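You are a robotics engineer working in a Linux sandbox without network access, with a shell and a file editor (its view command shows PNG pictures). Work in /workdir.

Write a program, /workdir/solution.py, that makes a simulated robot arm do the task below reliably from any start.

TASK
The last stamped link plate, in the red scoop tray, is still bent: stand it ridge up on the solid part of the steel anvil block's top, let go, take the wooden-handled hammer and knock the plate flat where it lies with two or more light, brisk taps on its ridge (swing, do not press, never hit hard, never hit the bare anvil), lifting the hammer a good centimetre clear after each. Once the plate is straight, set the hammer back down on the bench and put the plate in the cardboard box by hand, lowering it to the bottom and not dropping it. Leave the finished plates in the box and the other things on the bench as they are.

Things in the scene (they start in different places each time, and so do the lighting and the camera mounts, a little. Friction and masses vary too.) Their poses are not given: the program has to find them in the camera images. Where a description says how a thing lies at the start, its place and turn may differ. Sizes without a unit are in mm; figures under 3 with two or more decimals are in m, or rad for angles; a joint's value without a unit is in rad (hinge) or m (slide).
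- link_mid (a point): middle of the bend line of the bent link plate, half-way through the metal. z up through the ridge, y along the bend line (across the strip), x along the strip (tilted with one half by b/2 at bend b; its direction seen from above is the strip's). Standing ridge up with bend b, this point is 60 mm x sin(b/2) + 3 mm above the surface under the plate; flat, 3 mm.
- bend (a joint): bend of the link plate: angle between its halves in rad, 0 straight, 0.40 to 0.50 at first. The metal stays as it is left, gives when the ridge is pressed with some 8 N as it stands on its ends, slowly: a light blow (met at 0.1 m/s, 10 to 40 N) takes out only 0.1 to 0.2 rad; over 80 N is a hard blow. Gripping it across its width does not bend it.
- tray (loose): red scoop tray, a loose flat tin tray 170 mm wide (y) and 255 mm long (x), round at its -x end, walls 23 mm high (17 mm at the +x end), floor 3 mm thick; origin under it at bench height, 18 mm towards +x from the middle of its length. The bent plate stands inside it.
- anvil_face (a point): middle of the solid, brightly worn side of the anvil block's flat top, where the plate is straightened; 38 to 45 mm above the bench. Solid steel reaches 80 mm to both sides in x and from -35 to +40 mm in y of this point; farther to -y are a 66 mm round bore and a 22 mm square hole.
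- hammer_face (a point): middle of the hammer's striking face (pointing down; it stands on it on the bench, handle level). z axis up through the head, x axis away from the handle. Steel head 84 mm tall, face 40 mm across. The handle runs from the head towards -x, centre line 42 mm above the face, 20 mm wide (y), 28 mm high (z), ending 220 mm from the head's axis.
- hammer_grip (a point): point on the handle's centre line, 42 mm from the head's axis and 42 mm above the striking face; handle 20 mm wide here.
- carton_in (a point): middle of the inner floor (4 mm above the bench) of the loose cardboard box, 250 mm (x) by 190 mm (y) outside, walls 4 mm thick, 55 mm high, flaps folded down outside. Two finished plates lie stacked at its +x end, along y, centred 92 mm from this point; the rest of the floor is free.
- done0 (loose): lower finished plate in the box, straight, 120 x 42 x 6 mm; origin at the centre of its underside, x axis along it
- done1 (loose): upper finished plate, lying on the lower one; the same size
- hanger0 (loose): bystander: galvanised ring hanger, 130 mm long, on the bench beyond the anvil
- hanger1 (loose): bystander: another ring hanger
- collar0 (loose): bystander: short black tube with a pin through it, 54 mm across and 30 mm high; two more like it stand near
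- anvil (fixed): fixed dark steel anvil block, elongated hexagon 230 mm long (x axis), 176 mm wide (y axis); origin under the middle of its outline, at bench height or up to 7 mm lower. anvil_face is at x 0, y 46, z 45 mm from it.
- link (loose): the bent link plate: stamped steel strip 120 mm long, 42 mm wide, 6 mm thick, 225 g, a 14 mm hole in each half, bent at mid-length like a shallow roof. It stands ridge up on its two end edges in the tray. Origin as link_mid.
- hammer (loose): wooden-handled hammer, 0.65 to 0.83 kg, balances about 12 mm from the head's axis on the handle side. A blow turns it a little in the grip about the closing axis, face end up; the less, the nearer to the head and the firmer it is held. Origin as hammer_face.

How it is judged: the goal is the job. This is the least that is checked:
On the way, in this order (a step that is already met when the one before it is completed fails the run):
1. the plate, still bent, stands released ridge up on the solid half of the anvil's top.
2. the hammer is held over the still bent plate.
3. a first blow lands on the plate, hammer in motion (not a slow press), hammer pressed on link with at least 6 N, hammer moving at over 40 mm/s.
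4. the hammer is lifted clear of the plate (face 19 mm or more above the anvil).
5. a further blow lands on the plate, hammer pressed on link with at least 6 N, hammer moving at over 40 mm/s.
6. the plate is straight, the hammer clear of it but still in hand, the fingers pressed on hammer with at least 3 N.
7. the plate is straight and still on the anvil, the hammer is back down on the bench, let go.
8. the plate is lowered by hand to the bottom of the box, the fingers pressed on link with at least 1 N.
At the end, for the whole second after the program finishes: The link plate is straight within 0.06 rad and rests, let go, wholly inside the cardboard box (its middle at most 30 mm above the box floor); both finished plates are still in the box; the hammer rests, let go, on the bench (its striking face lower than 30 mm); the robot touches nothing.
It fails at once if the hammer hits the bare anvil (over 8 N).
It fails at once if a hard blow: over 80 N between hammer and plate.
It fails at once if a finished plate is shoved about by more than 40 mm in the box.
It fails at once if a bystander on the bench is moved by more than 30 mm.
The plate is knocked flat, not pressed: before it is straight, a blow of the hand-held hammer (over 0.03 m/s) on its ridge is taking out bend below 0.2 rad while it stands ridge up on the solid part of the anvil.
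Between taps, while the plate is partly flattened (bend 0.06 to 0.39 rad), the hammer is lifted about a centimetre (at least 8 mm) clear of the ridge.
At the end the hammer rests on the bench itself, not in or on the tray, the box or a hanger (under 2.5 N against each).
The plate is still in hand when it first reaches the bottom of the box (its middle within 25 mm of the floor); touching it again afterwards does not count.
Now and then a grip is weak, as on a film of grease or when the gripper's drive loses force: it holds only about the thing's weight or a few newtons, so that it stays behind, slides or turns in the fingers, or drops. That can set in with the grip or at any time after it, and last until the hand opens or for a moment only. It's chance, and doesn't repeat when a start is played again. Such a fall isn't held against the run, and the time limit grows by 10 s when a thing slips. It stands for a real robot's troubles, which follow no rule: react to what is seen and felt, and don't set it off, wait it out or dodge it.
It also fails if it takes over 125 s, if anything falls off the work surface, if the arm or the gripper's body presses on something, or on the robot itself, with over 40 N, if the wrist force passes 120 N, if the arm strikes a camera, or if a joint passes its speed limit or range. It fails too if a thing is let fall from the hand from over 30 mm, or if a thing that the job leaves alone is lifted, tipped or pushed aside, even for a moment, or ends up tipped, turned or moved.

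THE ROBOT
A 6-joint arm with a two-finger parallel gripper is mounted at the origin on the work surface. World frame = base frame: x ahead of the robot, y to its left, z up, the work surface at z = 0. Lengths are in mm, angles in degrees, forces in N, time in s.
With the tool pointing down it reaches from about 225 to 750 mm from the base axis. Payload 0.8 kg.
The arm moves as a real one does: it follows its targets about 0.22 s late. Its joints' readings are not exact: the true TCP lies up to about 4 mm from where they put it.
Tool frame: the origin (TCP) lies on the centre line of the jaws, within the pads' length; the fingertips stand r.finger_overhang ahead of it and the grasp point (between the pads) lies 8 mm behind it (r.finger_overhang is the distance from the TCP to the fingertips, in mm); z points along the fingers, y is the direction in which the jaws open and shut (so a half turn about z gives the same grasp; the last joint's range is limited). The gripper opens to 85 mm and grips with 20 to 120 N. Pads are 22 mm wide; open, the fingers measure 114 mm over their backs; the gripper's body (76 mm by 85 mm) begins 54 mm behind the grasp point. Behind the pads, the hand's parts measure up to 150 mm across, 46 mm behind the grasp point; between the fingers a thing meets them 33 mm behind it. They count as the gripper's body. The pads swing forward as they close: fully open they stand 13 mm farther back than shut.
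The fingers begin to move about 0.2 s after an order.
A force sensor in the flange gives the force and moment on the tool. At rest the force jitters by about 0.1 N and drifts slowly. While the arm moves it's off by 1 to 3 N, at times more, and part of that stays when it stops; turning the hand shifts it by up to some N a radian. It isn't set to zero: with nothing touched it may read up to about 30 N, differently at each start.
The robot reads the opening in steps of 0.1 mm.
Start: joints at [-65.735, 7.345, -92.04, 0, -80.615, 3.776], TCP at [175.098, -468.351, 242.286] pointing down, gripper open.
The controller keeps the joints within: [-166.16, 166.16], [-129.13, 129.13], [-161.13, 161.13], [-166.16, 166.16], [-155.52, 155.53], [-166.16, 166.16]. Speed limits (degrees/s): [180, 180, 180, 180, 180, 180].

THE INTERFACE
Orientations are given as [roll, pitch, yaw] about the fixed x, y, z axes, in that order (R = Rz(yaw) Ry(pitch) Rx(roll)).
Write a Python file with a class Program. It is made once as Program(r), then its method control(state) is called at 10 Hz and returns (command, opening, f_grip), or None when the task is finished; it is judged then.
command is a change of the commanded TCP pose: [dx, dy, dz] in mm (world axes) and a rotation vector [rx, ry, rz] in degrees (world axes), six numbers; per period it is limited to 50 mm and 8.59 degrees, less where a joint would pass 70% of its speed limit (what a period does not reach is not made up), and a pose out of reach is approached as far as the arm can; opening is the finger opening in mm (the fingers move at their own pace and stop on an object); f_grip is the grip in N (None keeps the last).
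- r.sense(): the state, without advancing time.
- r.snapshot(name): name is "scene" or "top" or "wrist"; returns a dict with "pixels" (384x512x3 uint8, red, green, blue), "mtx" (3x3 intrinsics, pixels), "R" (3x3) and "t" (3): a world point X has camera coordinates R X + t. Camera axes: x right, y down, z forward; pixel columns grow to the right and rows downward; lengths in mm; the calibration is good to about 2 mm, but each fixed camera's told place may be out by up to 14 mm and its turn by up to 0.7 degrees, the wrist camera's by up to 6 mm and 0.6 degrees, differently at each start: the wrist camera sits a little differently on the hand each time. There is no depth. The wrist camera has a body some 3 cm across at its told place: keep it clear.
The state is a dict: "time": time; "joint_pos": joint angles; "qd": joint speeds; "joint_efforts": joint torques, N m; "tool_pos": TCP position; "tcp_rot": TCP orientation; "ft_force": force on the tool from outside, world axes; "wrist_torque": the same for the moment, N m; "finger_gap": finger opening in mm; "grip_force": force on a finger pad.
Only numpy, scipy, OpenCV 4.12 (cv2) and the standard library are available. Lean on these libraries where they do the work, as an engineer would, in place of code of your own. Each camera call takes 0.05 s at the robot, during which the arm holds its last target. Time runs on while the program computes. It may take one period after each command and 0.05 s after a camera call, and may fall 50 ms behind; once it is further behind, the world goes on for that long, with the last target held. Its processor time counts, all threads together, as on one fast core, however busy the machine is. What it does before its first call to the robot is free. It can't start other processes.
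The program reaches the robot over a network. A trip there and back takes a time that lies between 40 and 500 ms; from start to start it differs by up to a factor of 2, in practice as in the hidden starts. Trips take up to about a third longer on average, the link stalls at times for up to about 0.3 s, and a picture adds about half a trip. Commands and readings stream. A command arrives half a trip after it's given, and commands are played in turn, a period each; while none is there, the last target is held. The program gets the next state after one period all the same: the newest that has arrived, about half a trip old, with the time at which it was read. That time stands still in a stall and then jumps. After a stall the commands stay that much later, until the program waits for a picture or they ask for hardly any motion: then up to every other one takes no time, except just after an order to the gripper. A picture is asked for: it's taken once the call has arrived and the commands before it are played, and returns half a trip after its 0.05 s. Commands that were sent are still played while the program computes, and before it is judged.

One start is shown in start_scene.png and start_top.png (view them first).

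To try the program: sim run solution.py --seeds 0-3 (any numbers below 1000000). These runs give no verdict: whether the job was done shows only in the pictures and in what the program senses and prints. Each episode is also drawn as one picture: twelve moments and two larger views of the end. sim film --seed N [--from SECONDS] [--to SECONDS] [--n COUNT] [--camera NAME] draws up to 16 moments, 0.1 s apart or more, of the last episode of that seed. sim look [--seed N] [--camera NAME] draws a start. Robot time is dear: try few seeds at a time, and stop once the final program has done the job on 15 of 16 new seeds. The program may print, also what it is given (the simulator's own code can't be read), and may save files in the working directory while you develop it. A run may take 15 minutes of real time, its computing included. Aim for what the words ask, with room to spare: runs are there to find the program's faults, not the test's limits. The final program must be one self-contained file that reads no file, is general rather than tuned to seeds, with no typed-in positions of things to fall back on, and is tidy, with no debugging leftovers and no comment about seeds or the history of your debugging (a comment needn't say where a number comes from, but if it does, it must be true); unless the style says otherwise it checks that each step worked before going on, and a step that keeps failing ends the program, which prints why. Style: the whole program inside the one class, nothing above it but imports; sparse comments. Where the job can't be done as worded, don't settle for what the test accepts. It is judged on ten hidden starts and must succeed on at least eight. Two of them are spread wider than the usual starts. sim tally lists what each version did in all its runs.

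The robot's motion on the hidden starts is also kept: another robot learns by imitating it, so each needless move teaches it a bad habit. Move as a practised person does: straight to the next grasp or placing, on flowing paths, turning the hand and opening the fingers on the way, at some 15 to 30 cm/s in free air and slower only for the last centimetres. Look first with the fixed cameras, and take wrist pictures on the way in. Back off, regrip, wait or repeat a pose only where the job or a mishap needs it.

View /workdir/start_scene.png

View /workdir/start_top.png

```bash
cd /workdir; ls -la; sim --help; sim run --help; sim look --help; sim film --help; nproc; python3 -c "import scipy, numpy; print(scipy.__version__, numpy.__version__)"
```

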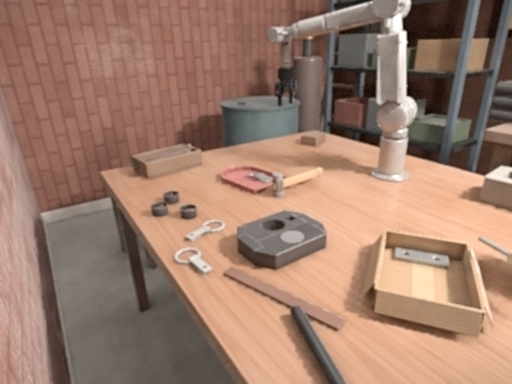

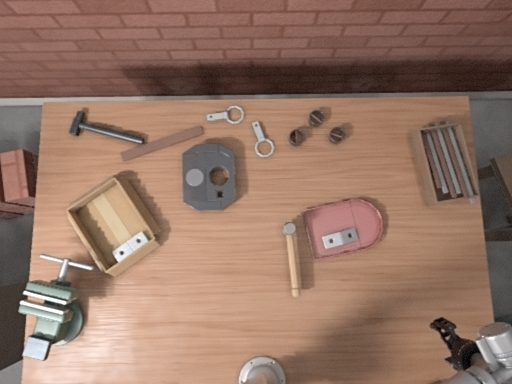

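```text
total 532
drwxr-xr-x  3 agent agent   4096 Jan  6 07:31 .
drwxr-xr-x 23 root  root    4096 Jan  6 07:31 ..
drwxr-xr-x  2 agent agent   4096 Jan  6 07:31 pics
-rw-r--r--  1 agent agent 262315 Jan  1  1970 start_scene.png
-rw-r--r--  1 agent agent 263748 Jan  1  1970 start_top.png
usage: sim [-h] {run,look,film,tally} ...

positional arguments:
  {run,look,film,tally}

options:
  -h, --help            show this help message and exit
usage: sim run [-h] [--seeds SEEDS] [--film] program

positional arguments:
  program

options:
  -h, --help     show this help message and exit
  --seeds SEEDS
  --film
usage: sim look [-h] [--seed SEED] [--camera CAMERA]

options:
  -h, --help       show this help message and exit
  --seed SEED
  --camera CAMERA
usage: sim film [-h] [--seed SEED] [--from START] [--to STOP] [--n N]
                [--camera CAMERA]

options:
  -h, --help       show this help message and exit
  --seed SEED
  --from START
  --to STOP
  --n N
  --camera CAMERA
4
1.16.1 2.3.5
```

```bash
cd /workdir; for s in 1 2; do sim look --seed $s --camera top; done; sim look --seed 1 --camera wrist; ls pics; sim tally
mkdir -p d; cat > cap.py <<'E'
import numpy as np, pickle, time, os
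class Program:
    def __init__(s, r):
        s.r=r
        d={n:r.snapshot(n) for n in ("top","scene","wrist")}
        d['state']=r.sense()
        print(d['state'], r.finger_overhang, [a for a in dir(r) if a[0]!='_'])
        for n in ("top","scene","wrist"): print(n,d[n]['mtx'],d[n]['R'],-np.array(d[n]['R']).T@d[n]['t'], d[n].keys())
        pickle.dump(d,open('/workdir/d/cap_%d.pkl'%(time.time()*1000),'wb'))
    def control(s, st): return None
E
sim run cap.py --seeds 0-1; ls d
```

```text
picture: /workdir/pics/look_1.png
picture: /workdir/pics/look_2.png
picture: /workdir/pics/look_3.png
look_1.png
look_2.png
look_3.png
no runs yet
seed 0: ran (2.31 s)
  peaks (forces smoothed over 0.04 s; joint_speed as a share of its limit): {'wrist_N': 0.02, 'joint_speed': 0.0}
  printed:
    {'time': 0.9083, 'joint_pos': array([-6.57345739e+01,  7.34605392e+00, -9.20395993e+01,  7.44077211e-03,
           -8.06141785e+01,  3.77471697e+00]), 'qd': array([-0.00096382, -0.04453046,  0.00509335, -0.08769972, -0.13852034,
            0.16215855]), 'joint_efforts': array([-4.31608065e-03, -1.78293063e+01,  1.38677652e+01, -5.19355198e-01,
           -2.24067971e-02, -1.03731279e-02]), 'tool_pos': array([ 175.14132502, -468.33862398,  242.27676433]), 'tcp_rot': array([-1.79992664e+02,  3.14017970e-04, -6.94990451e+01]), 'ft_force': array([  3.44012292,   5.99943514, -10.19219658]), 'wrist_torque': array([ 0.19173026, -0.01904026,  0.05251915]), 'grip_force': 0.0, 'finger_gap': 85.44600000000001} 11.0 ['PlanningError', 'finger_overhang', 'sense', 'snapshot']
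    top [[349.355032     0.         254.83862245]
     [  0.         349.355032   191.63736021]
     [  0.           0.           1.        ]] [[ 5.28760229e-03 -9.99985927e-01 -4.31655309e-04]
     [-9.89115943e-01 -5.16665061e-03 -1.47047463e-01]
     [ 1.47043164e-01  1.20448565e-03 -9.89129343e-01]] [ 451.51733425   -1.91044859 1200.20751749] dict_keys(['pixels', 'mtx', 'R', 't'])
    scene [[348.38426844   0.         262.29432022]
     [  0.         348.38426844 193.47021897]
     [  0.           0.           1.        ]] [[-0.83090165  0.55626334  0.0131735 ]
     [ 0.241805    0.3823095  -0.89183507]
     [-0.50113151 -0.73784182 -0.45216885]] [1143.02996292  786.61535087  532.68190171] dict_keys(['pixels', 'mtx', 'R', 't'])
    wrist [[430.51537109   0.         253.14311437]
     [  0.         430.51537109 190.84279724]
     [  0.           0.           1.        ]] [[-9.37027652e-01 -3.49254665e-01 -5.98865579e-04]
     [-3.31116819e-01  8.87816973e-01  3.19597675e-01]
     [-1.11089296e-01  2.99670153e-01 -9.47553148e-01]] [ 188.78173587 -550.56815841  375.06391029] dict_keys(['pixels', 'mtx', 'R', 't'])
seed 1: ran (3.09 s)
  peaks (forces smoothed over 0.04 s; joint_speed as a share of its limit): {'wrist_N': 0.03, 'joint_speed': 0.0}
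  printed:
    {'time': 1.575, 'joint_pos': array([-6.57352707e+01,  7.34526240e+00, -9.20396852e+01,  8.73764070e-03,
           -8.06145007e+01,  3.77667885e+00]), 'qd': array([-0.01867729,  0.073531  , -0.02082194, -0.07278269, -0.05436731,
           -0.06947444]), 'joint_efforts': array([-1.63623069e-02, -1.78538249e+01,  1.38913468e+01, -5.20717577e-01,
            1.15081234e-03, -2.19914473e-04]), 'tool_pos': array([ 175.14063008, -468.33599559,  242.28200421]), 'tcp_rot': array([-1.79991362e+02,  1.56317583e-05, -6.95019152e+01]), 'ft_force': array([ 0.90611741, -6.0427882 , -2.67850692]), 'wrist_torque': array([ 0.00859885, -0.00424536,  0.00163186]), 'grip_force': 0.0, 'finger_gap': 85.44600000000001} 11.0 ['PlanningError', 'finger_overhang', 'sense', 'snapshot']
    top [[349.355032     0.         254.83862245]
     [  0.         349.355032   191.63736021]
     [  0.           0.           1.        ]] [[ 0.01451396 -0.99967246  0.02107868]
     [-0.98820227 -0.0175555  -0.15214495]
     [ 0.15246516 -0.01862177 -0.98813339]] [ 440.98268083   21.78539909 1175.7432732 ] dict_keys(['pixels', 'mtx', 'R', 't'])
    scene [[348.38426844   0.         262.29432022]
     [  0.         348.38426844 193.47021897]
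     [  0.           0.           1.        ]] [[-0.85155259  0.52391434 -0.01928583]
     [ 0.25654341  0.38433168 -0.88683406]
     [-0.45721293 -0.76013349 -0.46168541]] [1130.6417271   809.70019598  525.45826564] dict_keys(['pixels', 'mtx', 'R', 't'])
    wrist [[430.51537109   0.         253.14311437]
     [  0.         430.51537109 190.84279724]
     [  0.           0.           1.        ]] [[-9.37027503e-01 -3.49255065e-01 -5.98901185e-04]
     [-3.31117187e-01  8.87816769e-01  3.19597861e-01]
     [-1.11089457e-01  2.99670292e-01 -9.47553085e-01]] [ 188.77509706 -550.56958405  375.06063966] dict_keys(['pixels', 'mtx', 'R', 't'])
2 run
cap_1799220723199.pkl
cap_1799220723239.pkl
```

```bash
cd /workdir; rm d/*; cat > cap.py <<'E'
import numpy as np, pickle, time, os
class Program:
    def __init__(s, r):
        s.r=r
        d={n:r.snapshot(n) for n in ("top","scene","wrist")}
        d['state']=r.sense()
        k=int(abs(d['top']['t'][0]*1000))
        print(k, d['state']['time'])
        pickle.dump(d,open('/workdir/d/cap_%d.pkl'%k,'wb'))
    def control(s, st): return None
E
sim run cap.py --seeds 0-15 | grep -v peaks | paste - - - ; ls d pics
```

View /workdir/pics/look_3.png

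```text
seed 0: ran (2.31 s)	  printed:	    3779 0.9083
seed 1: ran (3.09 s)	  printed:	    9405 1.575
seed 2: ran (2.74 s)	  printed:	    27724 1.3083
seed 3: ran (2.4 s)	  printed:	    20770 1.0083
seed 4: ran (2.45 s)	  printed:	    12718 1.0333
seed 5: ran (2.93 s)	  printed:	    3196 1.4667
seed 6: ran (3.03 s)	  printed:	    25575 1.5667
seed 7: ran (2.54 s)	  printed:	    3206 1.0917
seed 8: ran (2.46 s)	  printed:	    15082 1.0667
seed 9: ran (2.73 s)	  printed:	    8343 1.275
seed 10: ran (2.43 s)	  printed:	    49329 0.9083
seed 11: ran (2.28 s)	  printed:	    19179 0.8833
seed 12: ran (2.54 s)	  printed:	    14522 1.1333
seed 13: ran (2.33 s)	  printed:	    31582 0.925
seed 14: ran (2.4 s)	  printed:	    22046 1.0
seed 15: ran (2.55 s)	  printed:	    17910 1.1333
16 run		
d:
cap_12718.pkl
cap_14522.pkl
cap_15082.pkl
cap_17910.pkl
cap_19179.pkl
cap_20770.pkl
cap_22046.pkl
cap_25575.pkl
cap_27724.pkl
cap_31582.pkl
cap_3196.pkl
cap_3206.pkl
cap_3779.pkl
cap_49329.pkl
cap_8343.pkl
cap_9405.pkl

pics:
look_1.png
look_2.png
look_3.png
```

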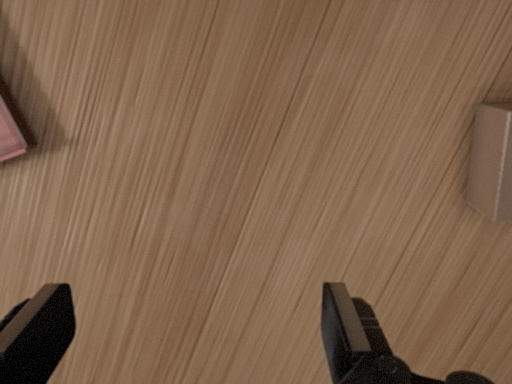

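```bash
cd /workdir; i=0; for k in 3779 9405 27724 20770 12718 3196 25575 3206 15082 8343 49329 19179 14522 31582 22046 17910; do mv d/cap_$k.pkl d/s$i.pkl; i=$((i+1)); done
cat > u.py <<'E'
import numpy as np, cv2, pickle
def load(i): return pickle.load(open(f'/workdir/d/s{i}.pkl','rb'))
def rect(c,x0,x1,y0,y1,z,res):
    xs=np.arange(x1,x0,-res); ys=np.arange(y1,y0,-res)
    X,Y=np.meshgrid(xs,ys,indexing='ij')
    P=np.stack([X,Y,np.full_like(X,z,dtype=float)],-1)@np.array(c['R']).T+c['t']
    p=P@np.array(c['mtx']).T
    return cv2.remap(c['pixels'],(p[...,0]/p[...,2]).astype('f'),(p[...,1]/p[...,2]).astype('f'),cv2.INTER_CUBIC)
def mont(ims,n,f):
    while len(ims)%n: ims.append(ims[0]*0)
    cv2.imwrite(f,np.vstack([np.hstack(ims[i:i+n]) for i in range(0,len(ims),n)])[...,::-1])
E
python3 -c "
from u import *
for k in range(2): mont([rect(load(i)['top'],100,950,-700,750,0,2) for i in range(8*k,8*k+8)],2,f'm{k}.png')
mont([load(i)['scene']['pixels'] for i in range(12)],3,'m2.png')
"
```

View /workdir/m0.png

View /workdir/m1.png

View /workdir/m2.png

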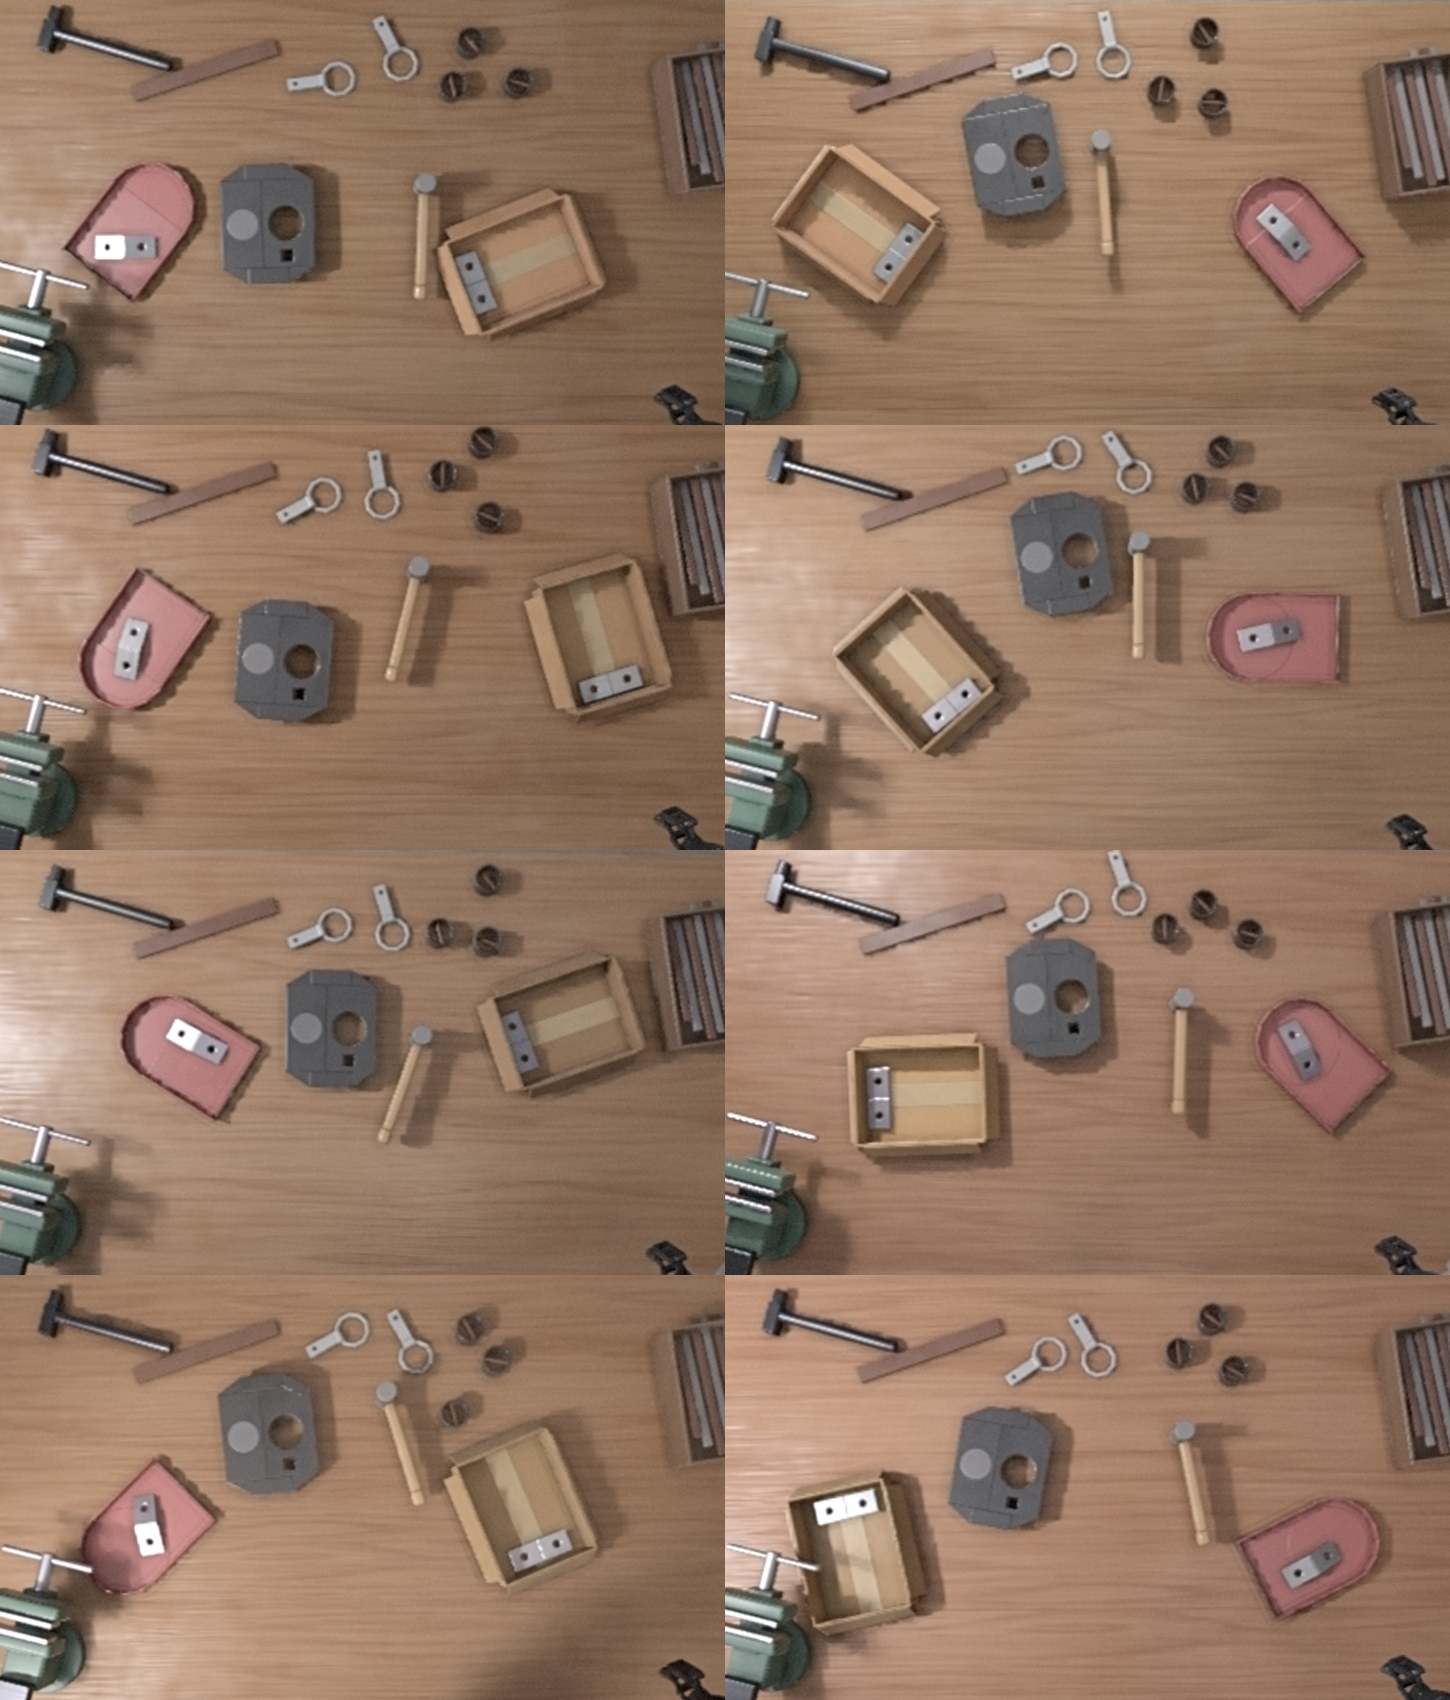

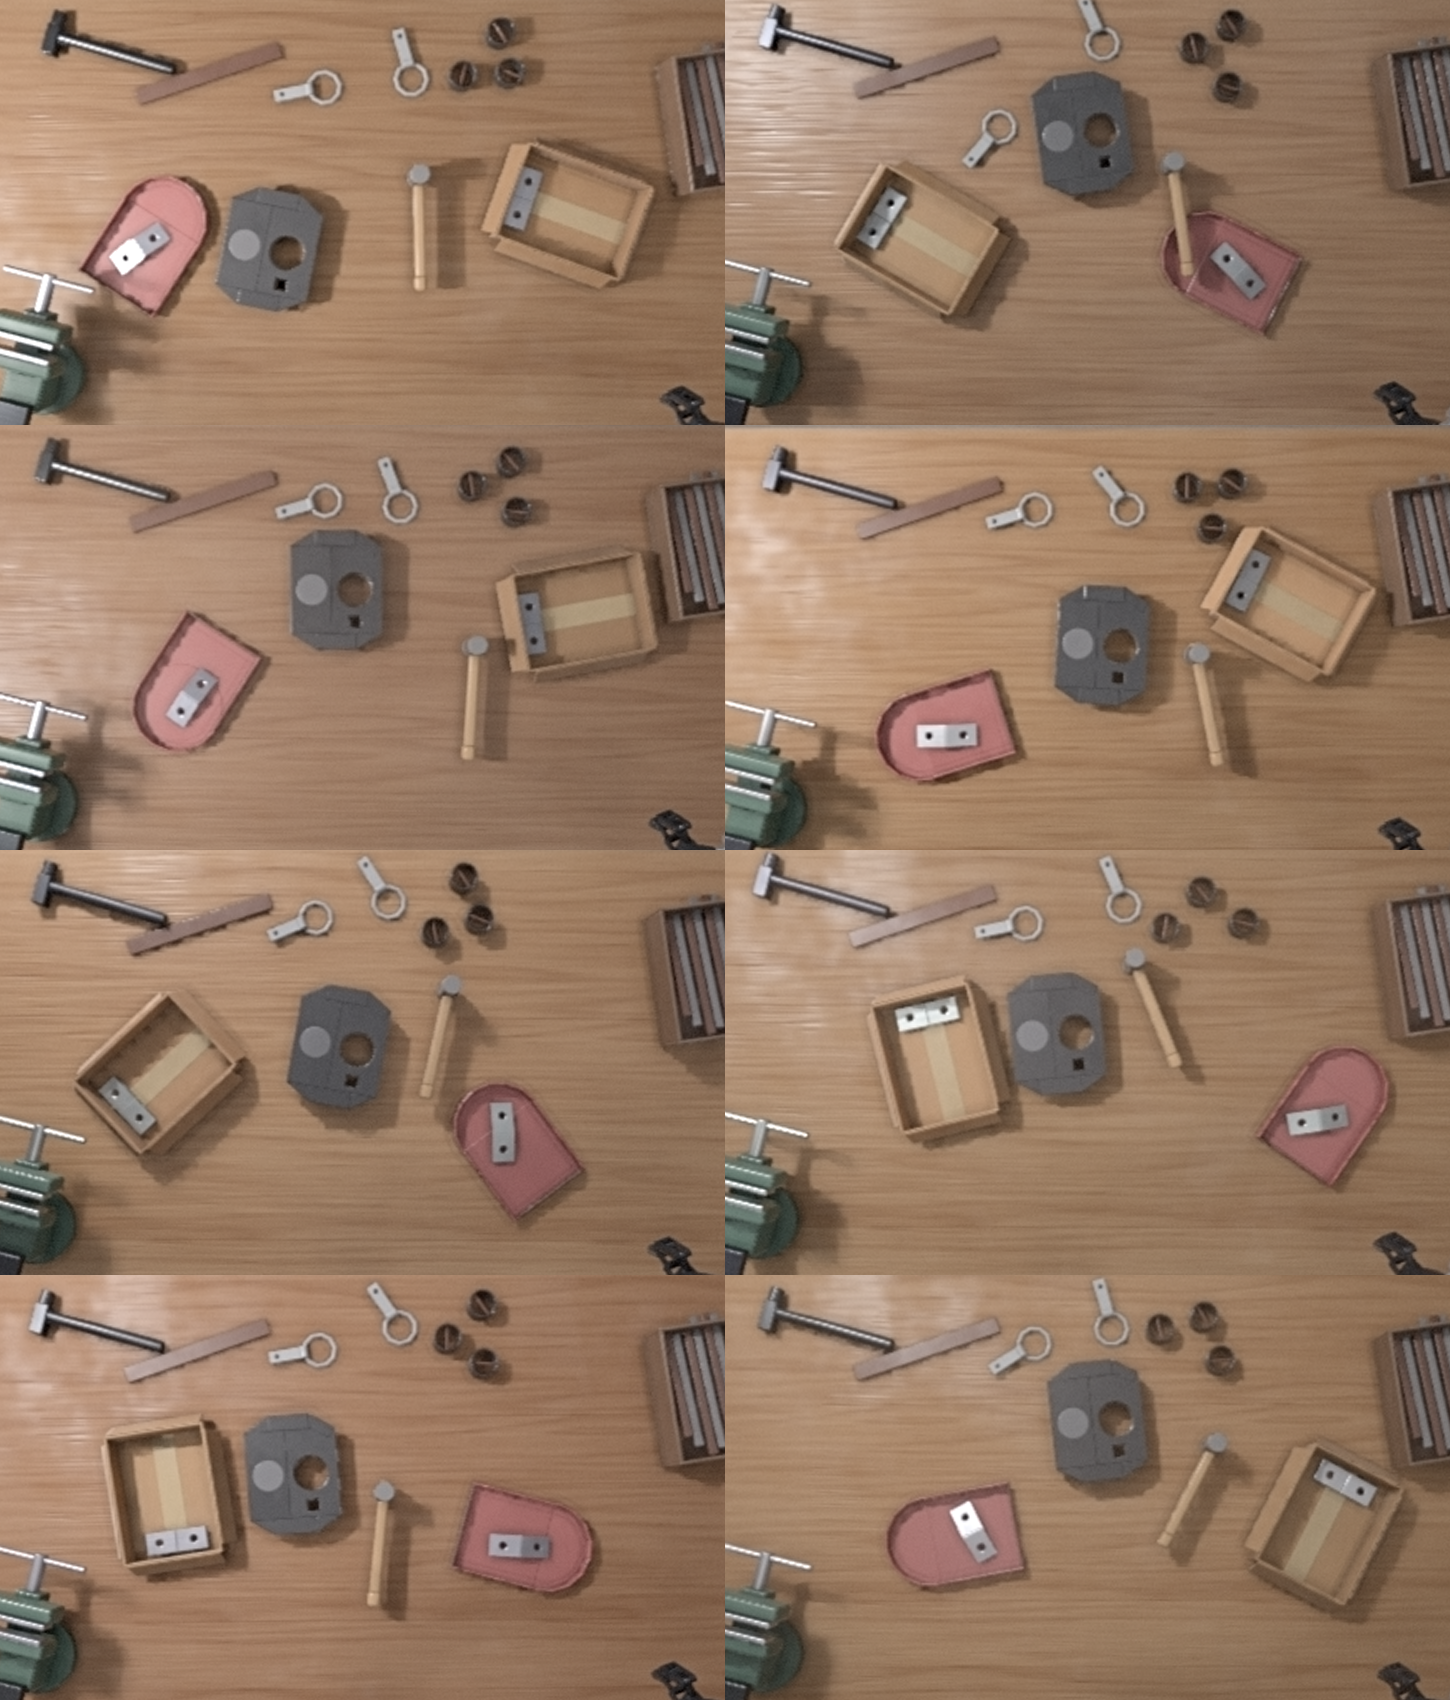

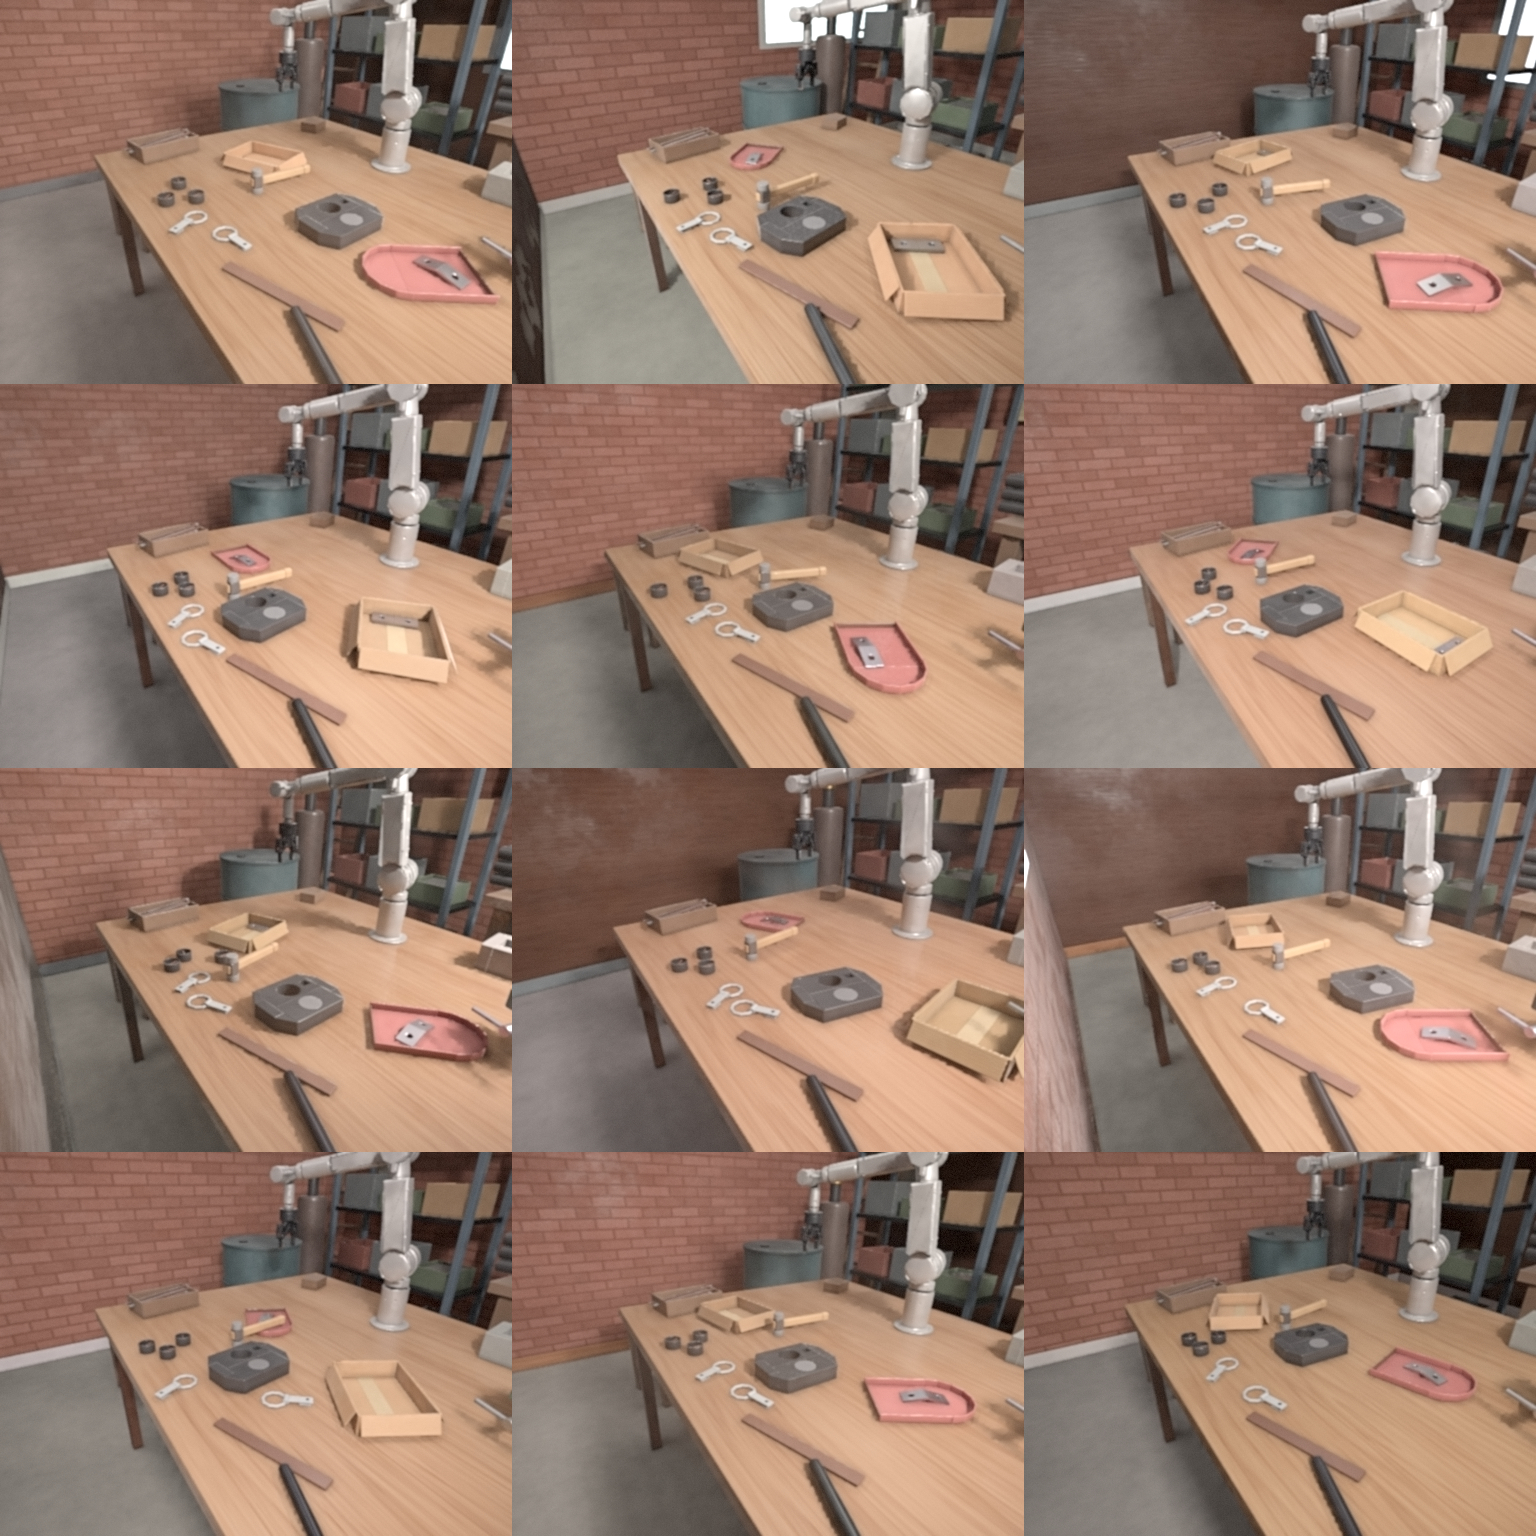

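```bash
cd /workdir; python3 -c "
from u import *
ims=[]
for i in (4,5,9,10):
    im=rect(load(i)['top'],150,900,-650,700,20,2).astype('f')+1
    R,G,B=im[...,0],im[...,1],im[...,2]
    a=np.log(R/G); b=np.log(G/B)
    f=lambda x:np.repeat(np.clip(x*500,0,255).astype('u1')[...,None],3,2)
    ims+=[f(a),f(b+.05)]
mont(ims,2,'m0.png')
for i in range(16):
    im=rect(load(i)['top'],150,900,-650,700,20,2).astype('f')+1
    print(np.median(np.log(im[...,0]/im[...,1])),np.median(np.log(im[...,1]/im[...,2])),np.median(im[...,1]))
mont([load(i)['wrist']['pixels'] for i in range(9)],3,'m1.png')
"
```

View /workdir/m0.png

View /workdir/m1.png

```text
0.22652765 0.22078787 112.0
0.22154228 0.22516167 125.0
0.24387948 0.22533898 113.0
0.21581756 0.19637334 123.0
0.21169618 0.18526709 119.0
0.24475706 0.18232161 118.0
0.23132911 0.21256149 126.0
0.2513144 0.18540327 125.0
0.23361483 0.2354568 127.0
0.21256149 0.20633642 115.0
0.22314355 0.1906204 122.0
0.22738981 0.24783617 127.0
0.22612421 0.22863308 121.0
0.21239898 0.22738981 124.0
0.2542341 0.21936283 118.0
0.21996391 0.2348396 121.0
```

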